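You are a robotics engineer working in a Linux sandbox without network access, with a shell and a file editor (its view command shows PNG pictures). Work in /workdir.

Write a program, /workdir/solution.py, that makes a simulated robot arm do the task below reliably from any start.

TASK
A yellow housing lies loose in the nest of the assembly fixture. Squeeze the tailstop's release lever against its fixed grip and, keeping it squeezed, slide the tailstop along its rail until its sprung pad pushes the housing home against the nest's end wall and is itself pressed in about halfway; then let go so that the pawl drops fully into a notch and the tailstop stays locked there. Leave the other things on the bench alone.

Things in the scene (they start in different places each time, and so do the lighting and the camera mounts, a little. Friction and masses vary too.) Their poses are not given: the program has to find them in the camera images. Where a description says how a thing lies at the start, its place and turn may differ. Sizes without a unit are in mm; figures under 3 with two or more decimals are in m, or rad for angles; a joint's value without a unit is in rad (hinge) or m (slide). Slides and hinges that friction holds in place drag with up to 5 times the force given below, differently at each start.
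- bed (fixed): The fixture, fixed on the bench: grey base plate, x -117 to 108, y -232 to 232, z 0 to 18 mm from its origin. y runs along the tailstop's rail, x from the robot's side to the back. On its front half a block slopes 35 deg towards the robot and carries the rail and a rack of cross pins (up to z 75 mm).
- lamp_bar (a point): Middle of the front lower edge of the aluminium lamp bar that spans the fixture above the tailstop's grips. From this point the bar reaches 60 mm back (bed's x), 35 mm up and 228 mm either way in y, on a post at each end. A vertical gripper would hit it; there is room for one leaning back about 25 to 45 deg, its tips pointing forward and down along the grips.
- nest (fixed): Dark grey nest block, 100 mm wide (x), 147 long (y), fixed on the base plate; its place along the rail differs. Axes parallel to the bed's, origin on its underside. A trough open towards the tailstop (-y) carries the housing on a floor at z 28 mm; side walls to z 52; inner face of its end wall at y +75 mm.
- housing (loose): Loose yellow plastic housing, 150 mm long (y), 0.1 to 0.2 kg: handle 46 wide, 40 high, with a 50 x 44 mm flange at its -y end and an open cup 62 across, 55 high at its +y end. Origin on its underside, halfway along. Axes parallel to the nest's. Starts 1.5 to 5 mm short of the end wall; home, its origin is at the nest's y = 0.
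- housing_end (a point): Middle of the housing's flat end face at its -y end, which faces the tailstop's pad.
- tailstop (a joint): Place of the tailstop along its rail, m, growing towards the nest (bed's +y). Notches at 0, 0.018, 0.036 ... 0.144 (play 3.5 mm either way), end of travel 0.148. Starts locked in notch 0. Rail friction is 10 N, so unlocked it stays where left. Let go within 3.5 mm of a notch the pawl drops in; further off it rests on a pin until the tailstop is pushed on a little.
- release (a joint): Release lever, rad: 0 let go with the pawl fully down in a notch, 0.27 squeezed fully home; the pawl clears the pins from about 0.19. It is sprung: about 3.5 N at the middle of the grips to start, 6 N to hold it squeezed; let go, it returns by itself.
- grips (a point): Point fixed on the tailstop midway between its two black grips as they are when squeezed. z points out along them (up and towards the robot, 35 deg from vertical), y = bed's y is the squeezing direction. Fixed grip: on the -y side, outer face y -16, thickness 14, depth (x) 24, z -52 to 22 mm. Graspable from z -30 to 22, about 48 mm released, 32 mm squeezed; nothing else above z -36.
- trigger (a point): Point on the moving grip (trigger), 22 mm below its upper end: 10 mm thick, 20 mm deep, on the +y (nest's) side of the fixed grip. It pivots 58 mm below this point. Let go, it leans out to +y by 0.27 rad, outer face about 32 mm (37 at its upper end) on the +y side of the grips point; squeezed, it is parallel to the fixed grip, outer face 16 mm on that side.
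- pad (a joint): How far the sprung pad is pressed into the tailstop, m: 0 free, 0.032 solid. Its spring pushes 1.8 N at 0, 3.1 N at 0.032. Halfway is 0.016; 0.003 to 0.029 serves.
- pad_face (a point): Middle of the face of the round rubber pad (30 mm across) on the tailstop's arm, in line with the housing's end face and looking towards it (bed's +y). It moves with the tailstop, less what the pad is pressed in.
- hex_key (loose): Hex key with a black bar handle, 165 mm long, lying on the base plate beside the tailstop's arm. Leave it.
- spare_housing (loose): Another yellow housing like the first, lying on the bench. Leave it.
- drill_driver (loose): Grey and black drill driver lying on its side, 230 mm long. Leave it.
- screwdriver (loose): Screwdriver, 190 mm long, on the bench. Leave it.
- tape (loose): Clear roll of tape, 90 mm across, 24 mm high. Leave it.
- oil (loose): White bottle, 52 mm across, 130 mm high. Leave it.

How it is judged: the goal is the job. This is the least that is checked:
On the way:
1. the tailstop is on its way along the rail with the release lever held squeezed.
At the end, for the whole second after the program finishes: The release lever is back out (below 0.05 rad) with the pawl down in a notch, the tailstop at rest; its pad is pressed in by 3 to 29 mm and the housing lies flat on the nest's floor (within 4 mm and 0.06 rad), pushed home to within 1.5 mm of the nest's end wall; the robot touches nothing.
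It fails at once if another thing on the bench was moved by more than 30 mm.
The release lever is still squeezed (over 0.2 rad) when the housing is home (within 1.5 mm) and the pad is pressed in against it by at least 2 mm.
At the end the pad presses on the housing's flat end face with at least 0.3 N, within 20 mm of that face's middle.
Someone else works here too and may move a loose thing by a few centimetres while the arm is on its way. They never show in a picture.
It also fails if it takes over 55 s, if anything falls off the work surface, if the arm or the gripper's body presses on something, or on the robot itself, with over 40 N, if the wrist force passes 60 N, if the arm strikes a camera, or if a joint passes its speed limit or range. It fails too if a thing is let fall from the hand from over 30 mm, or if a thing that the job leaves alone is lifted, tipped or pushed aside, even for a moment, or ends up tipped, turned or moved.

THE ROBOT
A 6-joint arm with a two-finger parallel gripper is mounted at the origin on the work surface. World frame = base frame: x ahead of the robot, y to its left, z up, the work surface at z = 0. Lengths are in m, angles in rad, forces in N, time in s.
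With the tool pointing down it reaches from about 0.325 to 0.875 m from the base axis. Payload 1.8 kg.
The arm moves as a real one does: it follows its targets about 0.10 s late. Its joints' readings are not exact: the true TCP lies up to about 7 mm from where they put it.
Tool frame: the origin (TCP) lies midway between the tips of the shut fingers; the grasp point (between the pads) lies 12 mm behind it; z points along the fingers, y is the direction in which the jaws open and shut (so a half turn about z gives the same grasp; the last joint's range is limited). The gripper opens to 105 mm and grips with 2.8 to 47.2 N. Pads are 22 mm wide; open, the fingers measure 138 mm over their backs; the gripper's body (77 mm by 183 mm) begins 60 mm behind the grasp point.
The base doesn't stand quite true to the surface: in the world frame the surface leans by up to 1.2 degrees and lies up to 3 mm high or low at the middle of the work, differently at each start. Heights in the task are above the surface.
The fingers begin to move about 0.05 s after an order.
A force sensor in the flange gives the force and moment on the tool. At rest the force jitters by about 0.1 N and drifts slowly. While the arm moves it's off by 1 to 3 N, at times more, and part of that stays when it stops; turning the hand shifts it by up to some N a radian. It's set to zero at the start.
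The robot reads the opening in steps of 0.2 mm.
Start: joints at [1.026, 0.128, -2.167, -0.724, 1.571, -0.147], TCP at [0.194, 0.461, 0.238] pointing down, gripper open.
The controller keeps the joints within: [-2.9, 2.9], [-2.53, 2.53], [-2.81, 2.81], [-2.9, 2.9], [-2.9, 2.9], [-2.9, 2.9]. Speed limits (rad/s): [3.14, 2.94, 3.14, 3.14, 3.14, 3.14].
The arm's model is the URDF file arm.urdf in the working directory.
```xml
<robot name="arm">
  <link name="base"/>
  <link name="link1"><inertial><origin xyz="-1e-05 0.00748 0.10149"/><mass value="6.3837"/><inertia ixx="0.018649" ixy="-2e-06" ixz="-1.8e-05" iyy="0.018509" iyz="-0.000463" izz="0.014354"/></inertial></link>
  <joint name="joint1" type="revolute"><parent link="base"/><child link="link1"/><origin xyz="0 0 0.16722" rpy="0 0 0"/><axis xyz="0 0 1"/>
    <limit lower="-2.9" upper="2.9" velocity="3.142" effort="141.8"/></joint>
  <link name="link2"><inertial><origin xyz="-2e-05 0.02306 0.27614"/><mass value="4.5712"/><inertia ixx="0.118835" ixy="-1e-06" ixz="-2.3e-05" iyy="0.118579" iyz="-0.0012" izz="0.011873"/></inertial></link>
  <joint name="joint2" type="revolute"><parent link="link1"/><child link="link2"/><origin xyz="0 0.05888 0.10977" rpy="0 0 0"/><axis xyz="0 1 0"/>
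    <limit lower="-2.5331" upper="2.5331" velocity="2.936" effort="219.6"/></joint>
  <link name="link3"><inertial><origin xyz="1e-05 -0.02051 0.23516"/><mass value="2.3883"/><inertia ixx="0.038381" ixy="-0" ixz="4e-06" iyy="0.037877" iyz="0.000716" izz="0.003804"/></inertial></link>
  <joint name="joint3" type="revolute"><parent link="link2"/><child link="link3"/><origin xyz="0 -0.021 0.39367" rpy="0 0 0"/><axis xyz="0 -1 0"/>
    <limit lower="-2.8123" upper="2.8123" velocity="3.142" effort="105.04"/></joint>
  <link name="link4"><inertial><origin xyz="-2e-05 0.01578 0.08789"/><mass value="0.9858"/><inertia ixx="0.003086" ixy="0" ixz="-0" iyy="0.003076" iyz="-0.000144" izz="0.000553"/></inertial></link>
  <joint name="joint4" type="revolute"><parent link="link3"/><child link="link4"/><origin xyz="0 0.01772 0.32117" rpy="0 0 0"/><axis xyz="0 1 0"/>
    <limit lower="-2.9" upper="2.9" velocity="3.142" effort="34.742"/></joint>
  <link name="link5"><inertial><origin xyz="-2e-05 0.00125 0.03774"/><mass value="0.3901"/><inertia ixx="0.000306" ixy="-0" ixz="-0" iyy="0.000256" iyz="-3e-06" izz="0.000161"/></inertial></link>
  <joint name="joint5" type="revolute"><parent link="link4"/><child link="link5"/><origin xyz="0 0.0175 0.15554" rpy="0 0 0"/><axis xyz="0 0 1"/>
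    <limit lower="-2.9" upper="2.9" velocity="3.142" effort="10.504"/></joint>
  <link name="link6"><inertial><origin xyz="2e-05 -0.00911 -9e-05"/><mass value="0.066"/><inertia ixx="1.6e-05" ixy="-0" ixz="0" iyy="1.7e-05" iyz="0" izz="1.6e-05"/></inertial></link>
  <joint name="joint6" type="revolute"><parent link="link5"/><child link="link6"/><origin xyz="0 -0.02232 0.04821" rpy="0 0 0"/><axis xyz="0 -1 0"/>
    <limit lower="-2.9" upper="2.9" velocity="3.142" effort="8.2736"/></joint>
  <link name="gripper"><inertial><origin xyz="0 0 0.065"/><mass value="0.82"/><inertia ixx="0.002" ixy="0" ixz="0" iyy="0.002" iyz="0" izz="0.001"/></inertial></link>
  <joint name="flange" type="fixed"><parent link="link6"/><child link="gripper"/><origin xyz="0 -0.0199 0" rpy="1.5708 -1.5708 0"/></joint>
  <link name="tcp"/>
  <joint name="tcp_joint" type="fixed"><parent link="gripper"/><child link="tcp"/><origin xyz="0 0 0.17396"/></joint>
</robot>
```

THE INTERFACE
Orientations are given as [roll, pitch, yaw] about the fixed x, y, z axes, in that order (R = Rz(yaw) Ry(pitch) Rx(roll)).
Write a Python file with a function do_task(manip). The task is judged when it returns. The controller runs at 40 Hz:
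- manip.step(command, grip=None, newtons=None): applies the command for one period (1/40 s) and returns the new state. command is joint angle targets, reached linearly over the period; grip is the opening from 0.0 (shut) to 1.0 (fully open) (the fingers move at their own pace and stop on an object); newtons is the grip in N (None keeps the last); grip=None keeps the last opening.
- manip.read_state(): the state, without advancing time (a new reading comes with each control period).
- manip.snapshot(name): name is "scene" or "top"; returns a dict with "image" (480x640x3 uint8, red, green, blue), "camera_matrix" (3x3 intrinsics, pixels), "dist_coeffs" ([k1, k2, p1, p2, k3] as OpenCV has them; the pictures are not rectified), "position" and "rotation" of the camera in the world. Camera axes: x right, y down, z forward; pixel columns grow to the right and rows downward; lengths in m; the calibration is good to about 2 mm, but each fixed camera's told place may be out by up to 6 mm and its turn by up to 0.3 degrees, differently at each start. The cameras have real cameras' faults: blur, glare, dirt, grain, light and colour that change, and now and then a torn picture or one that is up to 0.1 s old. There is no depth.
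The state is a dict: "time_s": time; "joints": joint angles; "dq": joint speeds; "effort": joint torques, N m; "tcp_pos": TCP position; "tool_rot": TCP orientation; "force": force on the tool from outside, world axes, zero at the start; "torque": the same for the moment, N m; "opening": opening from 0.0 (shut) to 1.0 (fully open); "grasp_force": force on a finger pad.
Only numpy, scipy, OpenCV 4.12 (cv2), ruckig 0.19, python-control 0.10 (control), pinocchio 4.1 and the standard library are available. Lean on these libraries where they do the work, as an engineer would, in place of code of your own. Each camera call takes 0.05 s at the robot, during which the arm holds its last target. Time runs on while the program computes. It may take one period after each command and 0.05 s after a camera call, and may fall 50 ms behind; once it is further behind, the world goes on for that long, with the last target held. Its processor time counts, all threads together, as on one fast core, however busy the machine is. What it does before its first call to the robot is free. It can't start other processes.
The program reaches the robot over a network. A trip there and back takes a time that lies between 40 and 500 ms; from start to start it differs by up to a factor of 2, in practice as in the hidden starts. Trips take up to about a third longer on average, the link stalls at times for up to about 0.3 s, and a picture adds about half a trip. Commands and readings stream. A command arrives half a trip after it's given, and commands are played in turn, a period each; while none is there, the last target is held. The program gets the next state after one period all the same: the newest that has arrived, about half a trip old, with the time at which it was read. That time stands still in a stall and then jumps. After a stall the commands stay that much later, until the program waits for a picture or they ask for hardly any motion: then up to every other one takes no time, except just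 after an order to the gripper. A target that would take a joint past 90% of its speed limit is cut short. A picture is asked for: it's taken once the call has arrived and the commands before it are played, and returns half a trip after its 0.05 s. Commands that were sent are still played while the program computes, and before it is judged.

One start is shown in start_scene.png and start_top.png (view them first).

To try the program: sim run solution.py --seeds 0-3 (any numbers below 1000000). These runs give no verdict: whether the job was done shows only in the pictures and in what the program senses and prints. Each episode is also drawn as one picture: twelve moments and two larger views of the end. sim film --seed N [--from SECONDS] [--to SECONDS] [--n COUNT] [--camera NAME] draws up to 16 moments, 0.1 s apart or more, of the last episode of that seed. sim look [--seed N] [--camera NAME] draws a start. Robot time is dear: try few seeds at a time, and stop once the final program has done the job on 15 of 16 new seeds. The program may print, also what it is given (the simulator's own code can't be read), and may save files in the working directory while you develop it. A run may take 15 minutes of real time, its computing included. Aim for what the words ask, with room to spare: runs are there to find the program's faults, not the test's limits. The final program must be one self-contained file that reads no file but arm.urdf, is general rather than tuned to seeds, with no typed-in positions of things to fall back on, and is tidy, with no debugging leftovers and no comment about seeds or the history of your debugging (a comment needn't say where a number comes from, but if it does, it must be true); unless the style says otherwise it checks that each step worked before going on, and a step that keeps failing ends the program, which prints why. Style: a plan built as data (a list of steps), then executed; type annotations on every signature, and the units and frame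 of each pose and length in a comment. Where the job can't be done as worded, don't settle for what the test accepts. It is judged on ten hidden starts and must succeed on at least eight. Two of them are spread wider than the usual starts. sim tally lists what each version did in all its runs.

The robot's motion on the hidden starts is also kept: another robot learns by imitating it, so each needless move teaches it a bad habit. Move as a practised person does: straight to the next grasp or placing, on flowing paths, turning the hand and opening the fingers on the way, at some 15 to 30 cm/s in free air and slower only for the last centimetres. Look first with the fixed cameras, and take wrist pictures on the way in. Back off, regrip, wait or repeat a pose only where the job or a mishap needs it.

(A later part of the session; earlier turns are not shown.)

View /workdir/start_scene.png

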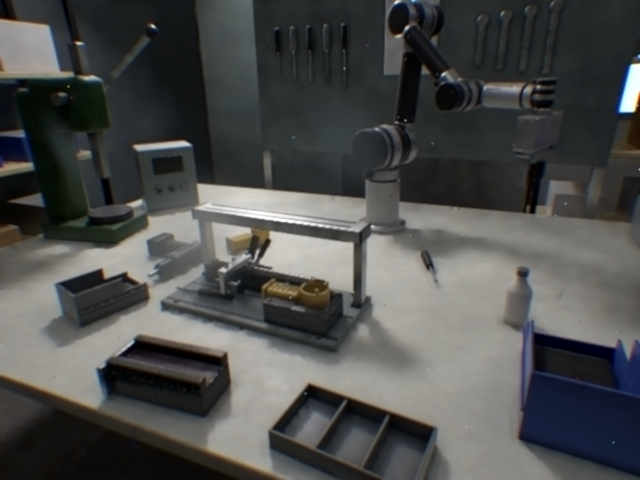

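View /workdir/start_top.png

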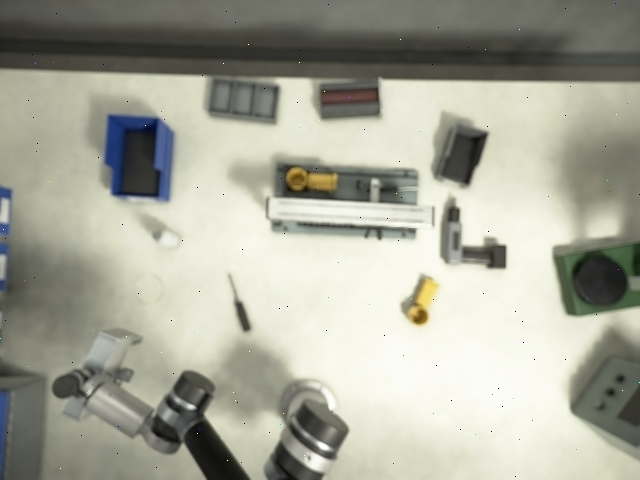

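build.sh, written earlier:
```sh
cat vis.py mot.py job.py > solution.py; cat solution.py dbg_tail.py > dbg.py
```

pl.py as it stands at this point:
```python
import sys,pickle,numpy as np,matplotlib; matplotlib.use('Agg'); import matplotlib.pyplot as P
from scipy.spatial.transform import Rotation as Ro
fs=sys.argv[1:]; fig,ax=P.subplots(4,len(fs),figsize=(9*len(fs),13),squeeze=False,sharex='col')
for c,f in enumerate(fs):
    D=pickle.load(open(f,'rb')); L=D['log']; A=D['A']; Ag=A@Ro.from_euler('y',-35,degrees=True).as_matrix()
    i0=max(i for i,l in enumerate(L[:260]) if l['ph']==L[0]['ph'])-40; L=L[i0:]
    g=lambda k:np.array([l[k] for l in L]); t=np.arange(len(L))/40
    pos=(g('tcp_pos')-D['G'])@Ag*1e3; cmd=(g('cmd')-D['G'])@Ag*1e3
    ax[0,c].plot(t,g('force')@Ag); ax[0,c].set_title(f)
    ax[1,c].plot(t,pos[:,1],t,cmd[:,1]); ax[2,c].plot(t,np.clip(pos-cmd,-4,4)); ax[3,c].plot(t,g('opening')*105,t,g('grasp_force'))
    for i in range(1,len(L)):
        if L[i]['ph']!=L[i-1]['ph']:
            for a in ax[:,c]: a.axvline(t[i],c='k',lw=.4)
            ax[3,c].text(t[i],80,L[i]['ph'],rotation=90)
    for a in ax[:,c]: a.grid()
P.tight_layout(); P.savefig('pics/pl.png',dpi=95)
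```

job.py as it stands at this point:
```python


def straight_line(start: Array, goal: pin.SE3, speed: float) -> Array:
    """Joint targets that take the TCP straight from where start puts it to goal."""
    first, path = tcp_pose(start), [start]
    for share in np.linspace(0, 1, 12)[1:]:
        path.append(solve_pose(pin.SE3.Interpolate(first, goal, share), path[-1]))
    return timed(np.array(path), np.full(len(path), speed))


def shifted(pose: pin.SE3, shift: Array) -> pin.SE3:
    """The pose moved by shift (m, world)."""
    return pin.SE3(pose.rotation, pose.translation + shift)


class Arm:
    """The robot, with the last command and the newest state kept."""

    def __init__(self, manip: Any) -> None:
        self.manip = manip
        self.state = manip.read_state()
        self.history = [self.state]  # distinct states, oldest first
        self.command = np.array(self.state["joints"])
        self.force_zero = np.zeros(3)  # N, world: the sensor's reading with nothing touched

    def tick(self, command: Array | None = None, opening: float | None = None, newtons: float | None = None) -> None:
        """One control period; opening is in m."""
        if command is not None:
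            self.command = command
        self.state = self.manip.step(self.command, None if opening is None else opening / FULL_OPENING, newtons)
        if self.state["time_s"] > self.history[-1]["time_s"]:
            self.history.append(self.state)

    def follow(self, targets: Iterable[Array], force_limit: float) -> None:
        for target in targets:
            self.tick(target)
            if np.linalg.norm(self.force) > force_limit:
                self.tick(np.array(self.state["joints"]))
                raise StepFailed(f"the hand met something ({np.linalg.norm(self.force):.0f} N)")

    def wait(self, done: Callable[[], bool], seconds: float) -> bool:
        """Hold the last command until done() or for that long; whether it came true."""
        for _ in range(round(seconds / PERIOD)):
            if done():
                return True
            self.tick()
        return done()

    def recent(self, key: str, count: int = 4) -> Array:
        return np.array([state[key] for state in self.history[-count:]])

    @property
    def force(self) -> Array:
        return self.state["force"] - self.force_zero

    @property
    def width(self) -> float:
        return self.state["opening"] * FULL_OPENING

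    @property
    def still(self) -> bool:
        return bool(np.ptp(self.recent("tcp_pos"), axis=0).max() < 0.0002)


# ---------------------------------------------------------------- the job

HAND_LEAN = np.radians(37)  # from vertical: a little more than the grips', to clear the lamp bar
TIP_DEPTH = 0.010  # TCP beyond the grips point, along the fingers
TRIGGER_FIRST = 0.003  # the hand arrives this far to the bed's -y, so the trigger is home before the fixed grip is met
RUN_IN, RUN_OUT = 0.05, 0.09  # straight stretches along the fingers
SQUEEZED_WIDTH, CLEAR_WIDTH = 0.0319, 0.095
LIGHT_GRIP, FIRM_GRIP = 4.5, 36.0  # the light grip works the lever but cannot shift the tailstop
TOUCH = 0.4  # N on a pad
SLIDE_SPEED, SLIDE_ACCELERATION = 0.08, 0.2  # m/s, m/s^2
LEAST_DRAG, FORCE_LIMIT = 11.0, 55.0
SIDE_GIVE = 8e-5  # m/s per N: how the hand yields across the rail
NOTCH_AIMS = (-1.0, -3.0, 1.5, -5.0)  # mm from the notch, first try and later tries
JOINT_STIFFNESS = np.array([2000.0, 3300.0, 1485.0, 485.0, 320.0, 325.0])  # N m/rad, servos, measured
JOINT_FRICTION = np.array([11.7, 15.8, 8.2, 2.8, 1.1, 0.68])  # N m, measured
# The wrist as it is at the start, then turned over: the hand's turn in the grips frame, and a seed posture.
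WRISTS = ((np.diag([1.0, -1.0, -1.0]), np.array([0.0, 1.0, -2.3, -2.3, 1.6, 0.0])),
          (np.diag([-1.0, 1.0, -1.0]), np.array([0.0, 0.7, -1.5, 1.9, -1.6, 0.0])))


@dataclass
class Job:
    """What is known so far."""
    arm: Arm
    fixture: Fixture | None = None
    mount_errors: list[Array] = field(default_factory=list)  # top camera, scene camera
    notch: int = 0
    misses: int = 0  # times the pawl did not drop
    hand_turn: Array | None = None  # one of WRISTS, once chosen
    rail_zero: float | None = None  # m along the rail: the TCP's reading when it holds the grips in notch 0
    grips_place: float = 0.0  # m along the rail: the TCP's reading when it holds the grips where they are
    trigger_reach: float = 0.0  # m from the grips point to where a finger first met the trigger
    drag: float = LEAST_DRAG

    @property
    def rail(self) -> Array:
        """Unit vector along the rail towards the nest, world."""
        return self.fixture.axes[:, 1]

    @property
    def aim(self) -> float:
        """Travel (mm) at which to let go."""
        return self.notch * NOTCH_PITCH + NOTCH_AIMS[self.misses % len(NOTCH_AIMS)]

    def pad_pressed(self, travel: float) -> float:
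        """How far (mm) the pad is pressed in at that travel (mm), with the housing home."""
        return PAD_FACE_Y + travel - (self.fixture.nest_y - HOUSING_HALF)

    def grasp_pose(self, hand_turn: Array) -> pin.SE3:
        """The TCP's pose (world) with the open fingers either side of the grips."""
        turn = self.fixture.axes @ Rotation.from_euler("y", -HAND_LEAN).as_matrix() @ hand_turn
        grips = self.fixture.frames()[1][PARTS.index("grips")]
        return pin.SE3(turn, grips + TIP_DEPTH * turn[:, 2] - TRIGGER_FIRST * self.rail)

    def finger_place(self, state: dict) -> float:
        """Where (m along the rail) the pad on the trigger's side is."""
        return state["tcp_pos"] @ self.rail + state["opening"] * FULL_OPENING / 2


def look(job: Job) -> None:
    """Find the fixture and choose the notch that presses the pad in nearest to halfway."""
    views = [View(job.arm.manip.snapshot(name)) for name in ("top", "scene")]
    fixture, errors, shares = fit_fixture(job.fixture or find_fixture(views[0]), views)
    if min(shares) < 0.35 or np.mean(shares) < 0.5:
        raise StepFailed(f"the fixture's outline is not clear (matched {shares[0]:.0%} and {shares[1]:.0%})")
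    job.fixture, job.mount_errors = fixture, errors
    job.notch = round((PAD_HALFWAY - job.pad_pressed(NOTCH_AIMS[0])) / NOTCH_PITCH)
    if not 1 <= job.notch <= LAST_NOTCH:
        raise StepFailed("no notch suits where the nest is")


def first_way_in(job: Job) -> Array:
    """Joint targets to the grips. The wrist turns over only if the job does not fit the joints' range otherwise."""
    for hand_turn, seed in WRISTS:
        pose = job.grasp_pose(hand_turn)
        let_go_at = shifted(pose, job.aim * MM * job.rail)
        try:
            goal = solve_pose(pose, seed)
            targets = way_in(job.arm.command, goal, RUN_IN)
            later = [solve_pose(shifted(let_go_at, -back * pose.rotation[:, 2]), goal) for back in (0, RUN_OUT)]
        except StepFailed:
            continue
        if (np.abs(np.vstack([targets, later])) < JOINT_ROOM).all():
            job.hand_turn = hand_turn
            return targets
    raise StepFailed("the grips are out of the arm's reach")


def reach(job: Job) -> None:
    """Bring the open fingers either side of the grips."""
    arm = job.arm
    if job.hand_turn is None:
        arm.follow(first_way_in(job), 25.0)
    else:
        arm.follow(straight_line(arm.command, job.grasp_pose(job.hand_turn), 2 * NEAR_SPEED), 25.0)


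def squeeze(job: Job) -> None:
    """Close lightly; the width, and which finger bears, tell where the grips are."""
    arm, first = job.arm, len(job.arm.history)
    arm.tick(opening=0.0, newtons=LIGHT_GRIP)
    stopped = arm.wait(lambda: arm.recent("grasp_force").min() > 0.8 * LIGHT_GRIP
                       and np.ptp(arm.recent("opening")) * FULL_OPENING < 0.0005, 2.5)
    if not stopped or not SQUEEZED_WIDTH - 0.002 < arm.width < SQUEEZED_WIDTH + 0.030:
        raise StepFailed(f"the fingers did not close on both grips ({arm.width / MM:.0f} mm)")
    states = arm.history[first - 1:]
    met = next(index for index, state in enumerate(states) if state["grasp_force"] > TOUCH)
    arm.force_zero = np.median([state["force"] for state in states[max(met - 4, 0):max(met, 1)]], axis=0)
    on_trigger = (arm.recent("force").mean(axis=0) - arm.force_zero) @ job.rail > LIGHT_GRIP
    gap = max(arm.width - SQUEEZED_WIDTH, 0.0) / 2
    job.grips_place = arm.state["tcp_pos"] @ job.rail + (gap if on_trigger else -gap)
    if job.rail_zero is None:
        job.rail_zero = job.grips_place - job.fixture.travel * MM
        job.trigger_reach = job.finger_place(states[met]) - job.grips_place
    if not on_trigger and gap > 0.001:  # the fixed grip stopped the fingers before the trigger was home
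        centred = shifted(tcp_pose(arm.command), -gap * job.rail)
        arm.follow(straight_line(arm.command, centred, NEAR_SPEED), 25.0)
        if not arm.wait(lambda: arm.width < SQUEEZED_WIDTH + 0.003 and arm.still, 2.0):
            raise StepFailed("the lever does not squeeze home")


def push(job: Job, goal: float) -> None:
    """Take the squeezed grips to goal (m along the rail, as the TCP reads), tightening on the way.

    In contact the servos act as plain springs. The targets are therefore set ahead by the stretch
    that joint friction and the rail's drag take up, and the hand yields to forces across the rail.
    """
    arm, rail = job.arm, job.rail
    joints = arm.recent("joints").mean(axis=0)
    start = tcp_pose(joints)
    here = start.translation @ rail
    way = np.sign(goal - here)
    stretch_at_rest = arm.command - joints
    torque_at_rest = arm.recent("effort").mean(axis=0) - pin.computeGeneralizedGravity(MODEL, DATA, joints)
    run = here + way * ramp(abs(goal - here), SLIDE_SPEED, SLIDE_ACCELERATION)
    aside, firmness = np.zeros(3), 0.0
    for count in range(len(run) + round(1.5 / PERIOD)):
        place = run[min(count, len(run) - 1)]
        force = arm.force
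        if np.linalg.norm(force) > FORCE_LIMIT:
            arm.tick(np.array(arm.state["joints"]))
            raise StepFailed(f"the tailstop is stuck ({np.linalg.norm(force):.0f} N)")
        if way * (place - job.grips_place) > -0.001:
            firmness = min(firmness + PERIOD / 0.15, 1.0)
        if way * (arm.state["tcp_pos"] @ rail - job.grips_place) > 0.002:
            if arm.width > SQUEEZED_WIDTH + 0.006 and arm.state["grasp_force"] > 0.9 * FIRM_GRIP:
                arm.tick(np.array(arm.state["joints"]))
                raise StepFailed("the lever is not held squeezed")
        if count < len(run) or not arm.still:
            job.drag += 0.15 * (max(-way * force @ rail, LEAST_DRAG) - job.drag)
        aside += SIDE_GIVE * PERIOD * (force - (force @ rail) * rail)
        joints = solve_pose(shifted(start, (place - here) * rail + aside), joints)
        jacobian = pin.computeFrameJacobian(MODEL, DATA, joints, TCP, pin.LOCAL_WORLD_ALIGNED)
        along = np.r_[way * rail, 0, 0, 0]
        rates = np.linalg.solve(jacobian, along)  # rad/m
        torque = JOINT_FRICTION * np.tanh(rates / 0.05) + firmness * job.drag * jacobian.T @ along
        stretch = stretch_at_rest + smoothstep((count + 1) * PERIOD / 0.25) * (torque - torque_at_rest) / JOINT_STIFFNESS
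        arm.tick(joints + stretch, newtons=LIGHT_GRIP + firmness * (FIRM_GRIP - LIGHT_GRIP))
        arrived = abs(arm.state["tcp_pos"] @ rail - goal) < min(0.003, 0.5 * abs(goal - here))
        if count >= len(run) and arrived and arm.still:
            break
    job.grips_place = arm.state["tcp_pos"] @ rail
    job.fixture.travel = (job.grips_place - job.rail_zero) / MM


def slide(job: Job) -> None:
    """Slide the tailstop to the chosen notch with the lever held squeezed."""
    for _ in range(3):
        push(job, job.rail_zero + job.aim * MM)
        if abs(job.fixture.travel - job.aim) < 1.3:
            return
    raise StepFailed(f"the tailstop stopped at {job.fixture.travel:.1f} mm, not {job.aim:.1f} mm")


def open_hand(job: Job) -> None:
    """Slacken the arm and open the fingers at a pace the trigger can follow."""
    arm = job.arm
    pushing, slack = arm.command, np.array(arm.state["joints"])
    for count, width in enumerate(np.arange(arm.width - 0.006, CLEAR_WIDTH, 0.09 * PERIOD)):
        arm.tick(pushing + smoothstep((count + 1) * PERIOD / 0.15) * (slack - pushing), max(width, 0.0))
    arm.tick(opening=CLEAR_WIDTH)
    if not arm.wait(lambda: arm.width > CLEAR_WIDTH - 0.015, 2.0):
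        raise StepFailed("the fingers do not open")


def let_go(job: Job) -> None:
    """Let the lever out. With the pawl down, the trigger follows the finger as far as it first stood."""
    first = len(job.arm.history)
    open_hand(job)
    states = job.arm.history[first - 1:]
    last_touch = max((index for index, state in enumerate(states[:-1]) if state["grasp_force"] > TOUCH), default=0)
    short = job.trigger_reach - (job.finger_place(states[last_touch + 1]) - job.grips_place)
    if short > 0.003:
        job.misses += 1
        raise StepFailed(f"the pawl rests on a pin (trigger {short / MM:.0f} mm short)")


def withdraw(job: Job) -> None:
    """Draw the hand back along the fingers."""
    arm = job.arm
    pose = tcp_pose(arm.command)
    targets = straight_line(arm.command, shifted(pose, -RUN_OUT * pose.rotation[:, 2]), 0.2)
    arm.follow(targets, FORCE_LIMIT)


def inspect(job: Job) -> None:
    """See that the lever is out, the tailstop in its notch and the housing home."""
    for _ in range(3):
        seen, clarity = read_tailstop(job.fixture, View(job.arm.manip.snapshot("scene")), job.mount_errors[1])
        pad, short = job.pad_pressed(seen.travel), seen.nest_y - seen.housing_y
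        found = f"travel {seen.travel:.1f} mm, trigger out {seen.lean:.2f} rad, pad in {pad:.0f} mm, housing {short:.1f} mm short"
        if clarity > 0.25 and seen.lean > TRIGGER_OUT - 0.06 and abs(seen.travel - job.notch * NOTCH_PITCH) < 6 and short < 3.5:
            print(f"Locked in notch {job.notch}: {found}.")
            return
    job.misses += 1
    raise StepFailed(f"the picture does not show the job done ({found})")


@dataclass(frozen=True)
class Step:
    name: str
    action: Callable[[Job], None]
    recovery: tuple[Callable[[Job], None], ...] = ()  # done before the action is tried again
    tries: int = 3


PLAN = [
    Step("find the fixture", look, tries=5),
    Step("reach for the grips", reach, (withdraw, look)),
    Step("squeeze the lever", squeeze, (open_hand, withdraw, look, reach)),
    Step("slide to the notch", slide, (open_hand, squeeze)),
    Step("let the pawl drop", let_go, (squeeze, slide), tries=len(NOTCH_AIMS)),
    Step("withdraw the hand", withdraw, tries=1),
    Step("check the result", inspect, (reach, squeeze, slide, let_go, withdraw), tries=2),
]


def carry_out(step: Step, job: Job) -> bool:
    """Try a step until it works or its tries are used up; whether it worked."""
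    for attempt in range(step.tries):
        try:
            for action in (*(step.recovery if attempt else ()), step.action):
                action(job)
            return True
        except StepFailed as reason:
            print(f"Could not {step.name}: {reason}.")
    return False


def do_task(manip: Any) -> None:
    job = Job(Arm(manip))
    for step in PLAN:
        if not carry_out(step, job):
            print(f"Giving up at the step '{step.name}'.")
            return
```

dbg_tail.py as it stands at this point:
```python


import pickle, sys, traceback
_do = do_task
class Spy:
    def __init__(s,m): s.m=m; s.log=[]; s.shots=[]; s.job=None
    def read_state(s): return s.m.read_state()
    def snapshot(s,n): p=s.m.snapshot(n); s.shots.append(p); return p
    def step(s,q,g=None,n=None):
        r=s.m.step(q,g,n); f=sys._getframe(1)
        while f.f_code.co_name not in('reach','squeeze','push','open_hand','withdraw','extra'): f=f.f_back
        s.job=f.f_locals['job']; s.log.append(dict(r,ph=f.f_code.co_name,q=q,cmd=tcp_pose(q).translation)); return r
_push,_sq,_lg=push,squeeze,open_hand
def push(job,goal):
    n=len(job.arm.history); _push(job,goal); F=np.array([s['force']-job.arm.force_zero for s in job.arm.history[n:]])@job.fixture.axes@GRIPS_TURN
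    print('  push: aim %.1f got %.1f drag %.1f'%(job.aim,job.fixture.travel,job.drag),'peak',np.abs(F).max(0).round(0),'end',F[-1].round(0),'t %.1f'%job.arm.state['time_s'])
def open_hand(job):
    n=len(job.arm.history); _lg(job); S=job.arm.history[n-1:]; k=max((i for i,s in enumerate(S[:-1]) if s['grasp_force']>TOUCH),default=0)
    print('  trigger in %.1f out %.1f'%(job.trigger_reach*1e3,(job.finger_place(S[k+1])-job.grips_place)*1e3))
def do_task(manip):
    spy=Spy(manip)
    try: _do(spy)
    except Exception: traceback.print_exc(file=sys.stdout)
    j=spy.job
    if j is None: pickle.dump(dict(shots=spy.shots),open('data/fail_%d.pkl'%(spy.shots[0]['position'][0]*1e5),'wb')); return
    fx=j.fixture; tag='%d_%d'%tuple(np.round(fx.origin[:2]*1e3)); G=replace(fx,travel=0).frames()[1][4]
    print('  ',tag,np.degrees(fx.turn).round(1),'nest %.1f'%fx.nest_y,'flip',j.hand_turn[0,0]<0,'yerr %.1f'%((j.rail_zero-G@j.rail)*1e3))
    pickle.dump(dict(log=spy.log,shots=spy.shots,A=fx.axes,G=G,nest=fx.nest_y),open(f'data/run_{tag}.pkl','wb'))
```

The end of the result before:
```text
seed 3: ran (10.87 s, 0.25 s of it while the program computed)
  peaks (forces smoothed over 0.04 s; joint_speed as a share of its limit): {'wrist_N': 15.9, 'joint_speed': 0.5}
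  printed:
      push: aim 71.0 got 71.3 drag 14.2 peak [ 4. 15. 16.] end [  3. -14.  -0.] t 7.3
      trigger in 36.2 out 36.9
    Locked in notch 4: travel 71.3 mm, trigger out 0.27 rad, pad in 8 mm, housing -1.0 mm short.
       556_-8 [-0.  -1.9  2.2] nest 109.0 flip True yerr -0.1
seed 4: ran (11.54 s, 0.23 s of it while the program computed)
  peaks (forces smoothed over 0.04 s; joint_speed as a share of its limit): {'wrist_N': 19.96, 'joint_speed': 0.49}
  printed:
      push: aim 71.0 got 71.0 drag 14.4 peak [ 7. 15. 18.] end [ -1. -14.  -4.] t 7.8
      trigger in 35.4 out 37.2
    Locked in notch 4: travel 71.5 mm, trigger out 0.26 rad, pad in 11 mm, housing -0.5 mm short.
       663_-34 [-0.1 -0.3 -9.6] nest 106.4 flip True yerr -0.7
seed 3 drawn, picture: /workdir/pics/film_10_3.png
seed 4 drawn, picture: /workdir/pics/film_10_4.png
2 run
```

```bash
cd /workdir; sim run win.py --seeds 5; python3 pl.py data/run_556_-8.pkl data/run_663_-34.pkl
```

View /workdir/pics/pl.png

```text
seed 5: ran (28.77 s, 0.22 s of it while the program computed)
  peaks (forces smoothed over 0.04 s; joint_speed as a share of its limit): {'wrist_N': 16.6, 'joint_speed': 0.41}
  printed:
      push: aim 71.0 got 71.2 drag 14.2 peak [ 7. 17.  9.] end [ -0. -15.  -3.] t 7.7
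      trigger in 35.4 out 37.2
      push: aim 74.0 got 73.4 drag 13.6 peak [ 3. 15.  7.] end [  2. -14.   1.] t 10.3
      trigger in 35.4 out 36.8
      push: aim 73.0 got 73.2 drag 11.5 peak [2. 6. 8.] end [-1. -0.  8.] t 12.7
      trigger in 35.4 out 36.5
      push: aim 69.0 got 65.6 drag 11.0 peak [ 7. 14. 13.] end [ 7. 11. -7.] t 17.0
      push: aim 69.0 got 68.3 drag 13.2 peak [ 7. 15.  7.] end [ -3. -14.   6.] t 17.8
      trigger in 35.4 out 36.9
      push: aim 68.0 got 68.2 drag 11.4 peak [0. 5. 6.] end [-0. -5.  6.] t 20.1
      trigger in 35.4 out 31.1
      push: aim 67.0 got 67.8 drag 11.0 peak [ 2. 17.  5.] end [-1. -3.  5.] t 22.8
      trigger in 35.4 out 22.4
    Could not x: the lever does not squeeze home.
    Giving up at the step 'x'.
       678_-8 [ 0.7 -0.9 -5. ] nest 108.2 flip False yerr 0.1
seed 5 drawn, picture: /workdir/pics/film_11_5.png
1 run
```

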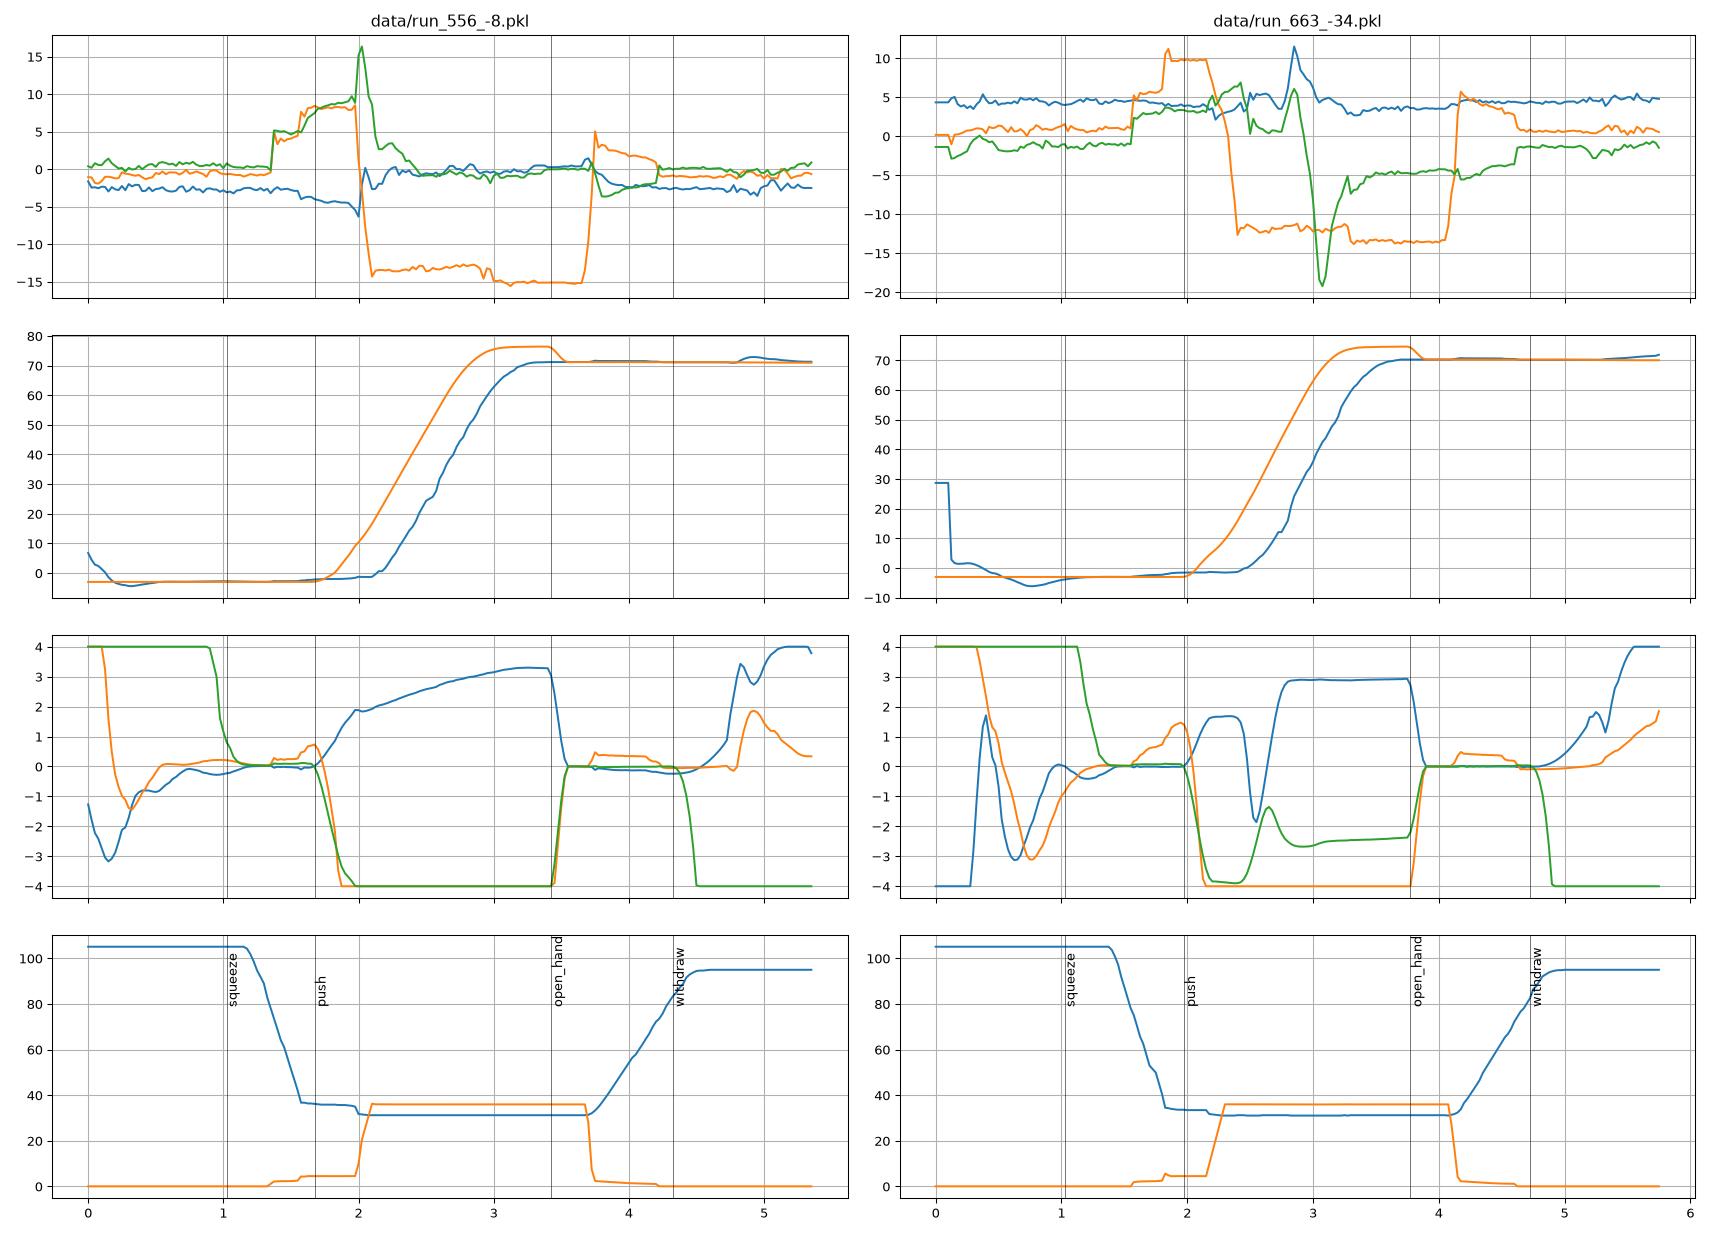

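```bash
cd /workdir; sed -e 's/; L=L\[i0:\]/; L=L[int(__import__("os").environ.get("I0",i0)):]/; s/ax\[1,c\].plot(t,pos\[:,1\],t,cmd\[:,1\])/ax[1,c].plot(t,pos[:,1],t,cmd[:,1]); ax[1,c].set_ylim(pos[-1,1]-12,pos[-1,1]+12)/; s/figsize=(9\*len(fs),13)/figsize=(18,13)/' pl.py > pl2.py; I0=280 python3 pl2.py data/run_678_-8.pkl
```

View /workdir/pics/pl.png

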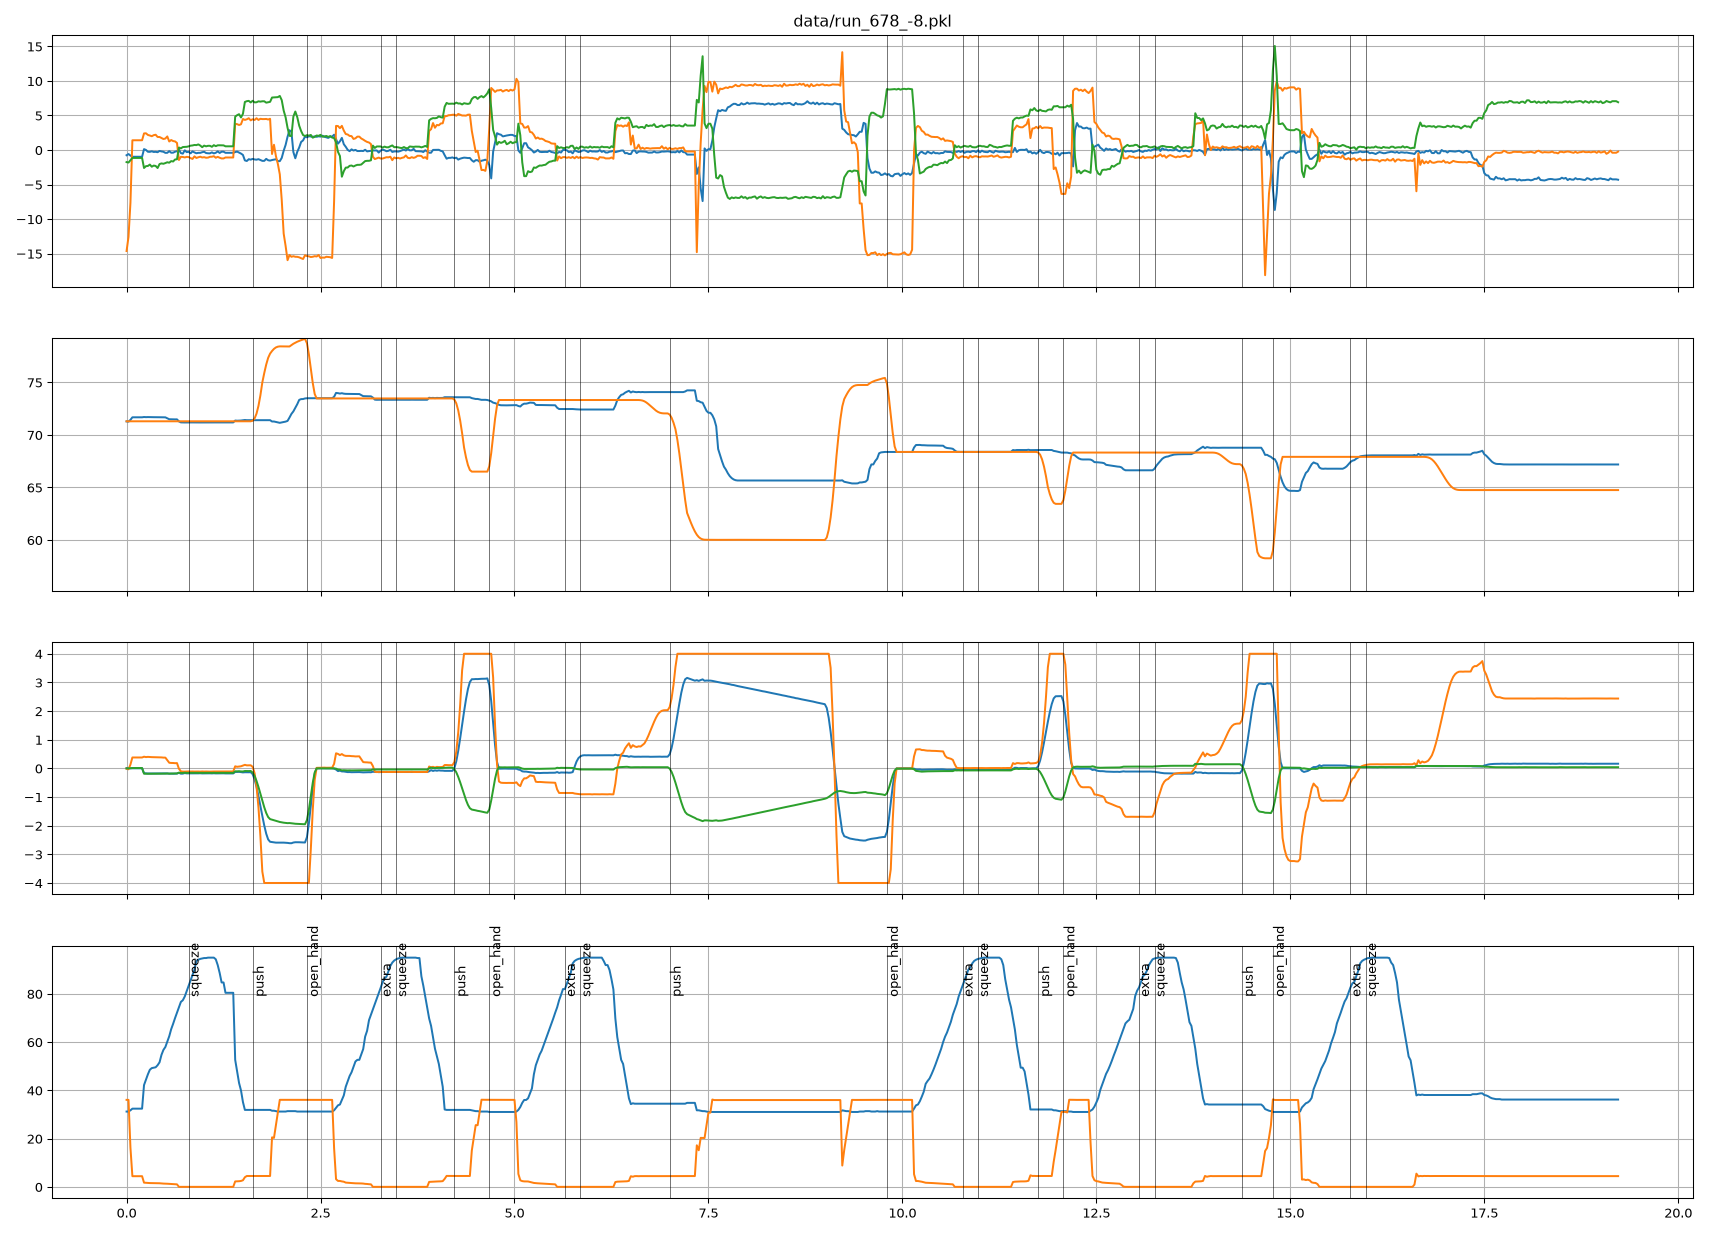

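```bash
cd /workdir; python3 - <<'E'
s=open('job.py').read()
a=s.index("    if not on_trigger and gap > 0.001:"); b=s.index("def slide(")
s=s[:a]+'''    if not on_trigger and gap > 0.001:  # the fixed grip stopped the fingers before the trigger was home
        push(job, job.grips_place - 0.001, carry=False)
        if arm.width > SQUEEZED_WIDTH + 0.008:
            raise StepFailed("the lever does not squeeze home")


def push(job: Job, goal: float, carry: bool) -> None:
    """Move the closed hand to goal (m along the rail, as the TCP reads); with carry, tighten and take the tailstop along.

    In contact the servos act as plain springs. The targets are therefore set ahead by the stretch
    that joint friction and the rail's drag take up, and the hand yields to forces across the rail.
    """
    arm, rail = job.arm, job.rail
    joints = arm.recent("joints").mean(axis=0)
    start = tcp_pose(joints)
    here = start.translation @ rail
    way = np.sign(goal - here)
    along = np.r_[way * rail, 0, 0, 0]
    stretch_at_rest = arm.command - joints
    torque_at_rest = arm.recent("effort").mean(axis=0) - pin.computeGeneralizedGravity(MODEL, DATA, joints)
    run = here + way * ramp(abs(goal - here), SLIDE_SPEED, SLIDE_ACCELERATION)
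    earliest_end = max(len(run), round(LONGEST_LAG / PERIOD))
    firmness = float(arm.state["grasp_force"] > FIRM_GRIP / 2)  # 0 light to 1 firm
    aside, drag = np.zeros(3), LEAST_DRAG
    for count in range(len(run) + round(1.5 / PERIOD)):
        place, force = run[min(count, len(run) - 1)], arm.force
        arm.guard(FORCE_LIMIT)
        if carry and way * (place - job.grips_place) > -0.001:
            firmness = min(firmness + PERIOD / 0.15, 1.0)
        if count < len(run) or not arm.still:
            drag += 0.15 * (max(-way * force @ rail, LEAST_DRAG) - drag)
        aside += SIDE_GIVE * PERIOD * (force - (force @ rail) * rail)
        joints = solve_pose(shifted(start, (place - here) * rail + aside), joints)
        jacobian = pin.computeFrameJacobian(MODEL, DATA, joints, TCP, pin.LOCAL_WORLD_ALIGNED)
        rates = np.linalg.solve(jacobian, along)  # rad/m
        torque = JOINT_FRICTION * np.tanh(rates / 0.05) + firmness * drag * jacobian.T @ along
        stretch = smoothstep((count + 1) * PERIOD / 0.25) * (torque - torque_at_rest) / JOINT_STIFFNESS
        arm.tick(joints + stretch_at_rest + stretch, newtons=LIGHT_GRIP + firmness * (FIRM_GRIP - LIGHT_GRIP))
        if count >= earliest_end and arm.still and abs(arm.state["tcp_pos"] @ rail - goal) < 0.003:
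            break
    if carry:
        job.grips_place = arm.state["tcp_pos"] @ rail
        job.fixture.travel = (job.grips_place - job.rail_zero) / MM


'''+s[b:]
s=s.replace("""        push(job, job.rail_zero + job.aim * MM)
        if abs(job.fixture.travel - job.aim) < 1.3:""","""        push(job, job.rail_zero + job.aim * MM, carry=True)
        if abs(job.arm.width - SQUEEZED_WIDTH) > 0.004:
            raise StepFailed(f"the lever is not held squeezed ({job.arm.width / MM:.0f} mm)")
        if abs(job.fixture.travel - job.aim) < 1.5:""")
s=s.replace("    drag: float = LEAST_DRAG\n","")
s=s.replace("""    def follow(self, targets: Iterable[Array], force_limit: float) -> None:
        for target in targets:
            self.tick(target)
            if np.linalg.norm(self.force) > force_limit:
                self.tick(np.array(self.state["joints"]))
                raise StepFailed(f"the hand met something ({np.linalg.norm(self.force):.0f} N)")
""","""    def guard(self, force_limit: float) -> None:
        \"\"\"Stop pushing, and fail, if the wrist bears more than force_limit.\"\"\"
        load = np.linalg.norm(self.force)
        if load > force_limit:
            self.tick(np.array(self.state["joints"]))
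            raise StepFailed(f"the hand is held up ({load:.0f} N)")

    def follow(self, targets: Iterable[Array], force_limit: float) -> None:
        for target in targets:
            self.tick(target)
            self.guard(force_limit)
""")
s=s.replace("TRIGGER_FIRST = 0.003","TRIGGER_FIRST = 0.004").replace("(-1.0, -3.0, 1.5, -5.0)","(-0.7, -3.2, 2.0, -5.5)")
s=s.replace("SIDE_GIVE =","LONGEST_LAG = 0.9  # s from a command to the reading that shows its effect\nSIDE_GIVE =")
open('job.py','w').write(s)
s=open('dbg_tail.py').read()
s=s.replace("def push(job,goal):","def push(job,goal,carry):").replace("_push(job,goal)","_push(job,goal,carry)").replace("got %.1f drag %.1f'%(job.aim,job.fixture.travel,job.drag)","got %.1f carry %d'%(job.aim,job.fixture.travel,carry)")
open('dbg_tail.py','w').write(s)
E
sh build.sh; sim run dbg.py --seeds 10-17
```

```text
seed 10: ran (11.58 s, 0.2 s of it while the program computed)
  peaks (forces smoothed over 0.04 s; joint_speed as a share of its limit): {'wrist_N': 19.04, 'joint_speed': 0.48}
  printed:
      push: aim 71.3 got 71.5 carry 1 peak [ 5. 15. 19.] end [  1. -15.  -2.] t 7.9
      trigger in 34.6 out 36.9
    Locked in notch 4: travel 73.0 mm, trigger out 0.26 rad, pad in 26 mm, housing -0.5 mm short.
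       601_-122 [ 0.3 -0.1 -8.1] nest 93.7 flip True yerr -2.2
seed 11: ran (11.02 s, 0.2 s of it while the program computed)
  peaks (forces smoothed over 0.04 s; joint_speed as a share of its limit): {'wrist_N': 15.0, 'joint_speed': 0.51}
  printed:
      push: aim 71.3 got 72.0 carry 1 peak [ 4. 18.  7.] end [  2. -15.   0.] t 7.3
      trigger in 36.2 out 37.7
    Locked in notch 4: travel 69.5 mm, trigger out 0.27 rad, pad in 21 mm, housing -1.0 mm short.
       599_161 [-0.5 -1.2 -3.5] nest 94.4 flip True yerr 1.5
seed 12: ran (10.63 s, 0.23 s of it while the program computed)
  peaks (forces smoothed over 0.04 s; joint_speed as a share of its limit): {'wrist_N': 14.83, 'joint_speed': 0.52}
  printed:
      push: aim 71.3 got 72.0 carry 1 peak [ 4. 15.  8.] end [  2. -15.   0.] t 7.0
      trigger in 35.0 out 37.2
    Locked in notch 4: travel 70.5 mm, trigger out 0.27 rad, pad in 18 mm, housing 0.0 mm short.
       551_186 [-0.6 -1.8 -7.5] nest 99.0 flip True yerr -1.9
seed 13: ran (11.92 s, 0.2 s of it while the program computed)
  peaks (forces smoothed over 0.04 s; joint_speed as a share of its limit): {'wrist_N': 18.04, 'joint_speed': 0.49}
  printed:
      push: aim 107.3 got 107.5 carry 1 peak [ 8. 15. 16.] end [  1. -14.   2.] t 8.2
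      trigger in 35.6 out 36.6
    Locked in notch 6: travel 107.0 mm, trigger out 0.26 rad, pad in 12 mm, housing 2.5 mm short.
       660_15 [-0.  -0.5 -5.7] nest 141.2 flip True yerr -1.9
seed 14: ran (12.74 s, 0.19 s of it while the program computed)
  peaks (forces smoothed over 0.04 s; joint_speed as a share of its limit): {'wrist_N': 16.4, 'joint_speed': 0.48}
  printed:
      push: aim 89.3 got 0.0 carry 0 peak [5. 8. 8.] end [ 4.  8. -7.] t 7.0
      push: aim 89.3 got 88.7 carry 1 peak [ 6. 14. 11.] end [  3. -14.  -5.] t 9.0
      trigger in 35.7 out 37.0
    Locked in notch 5: travel 87.2 mm, trigger out 0.28 rad, pad in 18 mm, housing -0.5 mm short.
       618_-129 [-0.4 -1.   8.8] nest 115.3 flip True yerr -6.7
seed 15: ran (11.25 s, 0.22 s of it while the program computed)
  peaks (forces smoothed over 0.04 s; joint_speed as a share of its limit): {'wrist_N': 15.77, 'joint_speed': 0.52}
  printed:
      push: aim 71.3 got 71.9 carry 1 peak [ 6. 17.  8.] end [  2. -15.   0.] t 7.4
      trigger in 35.8 out 37.5
    Locked in notch 4: travel 70.4 mm, trigger out 0.27 rad, pad in 23 mm, housing 1.0 mm short.
       561_129 [  0.7  -1.  -10.3] nest 94.1 flip True yerr -0.5
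seed 16: ran (11.32 s, 0.2 s of it while the program computed)
  peaks (forces smoothed over 0.04 s; joint_speed as a share of its limit): {'wrist_N': 17.36, 'joint_speed': 0.48}
  printed:
      push: aim 53.3 got 53.1 carry 1 peak [ 6. 15. 17.] end [  0. -14.  -2.] t 7.5
      trigger in 35.9 out 37.3
    Locked in notch 3: travel 52.6 mm, trigger out 0.26 rad, pad in 11 mm, housing 1.5 mm short.
       643_-118 [-0.5 -0.9 -3.4] nest 87.5 flip True yerr -2.9
seed 17: ran (11.74 s, 0.2 s of it while the program computed)
  peaks (forces smoothed over 0.04 s; joint_speed as a share of its limit): {'wrist_N': 14.66, 'joint_speed': 0.47}
  printed:
      push: aim 71.3 got 71.3 carry 1 peak [ 3. 15. 11.] end [  2. -14.   0.] t 7.9
      trigger in 32.6 out 36.7
    Locked in notch 4: travel 71.8 mm, trigger out 0.27 rad, pad in 12 mm, housing -1.0 mm short.
       608_-104 [ 0.7 -0.9 -3. ] nest 106.3 flip True yerr -4.4
seed 10 drawn, picture: /workdir/pics/film_19_10.png
seed 11 drawn, picture: /workdir/pics/film_19_11.png
seed 12 drawn, picture: /workdir/pics/film_19_12.png
seed 13 drawn, picture: /workdir/pics/film_19_13.png
seed 14 drawn, picture: /workdir/pics/film_19_14.png
seed 15 drawn, picture: /workdir/pics/film_19_15.png
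seed 16 drawn, picture: /workdir/pics/film_19_16.png
seed 17 drawn, picture: /workdir/pics/film_19_17.png
8 run
```

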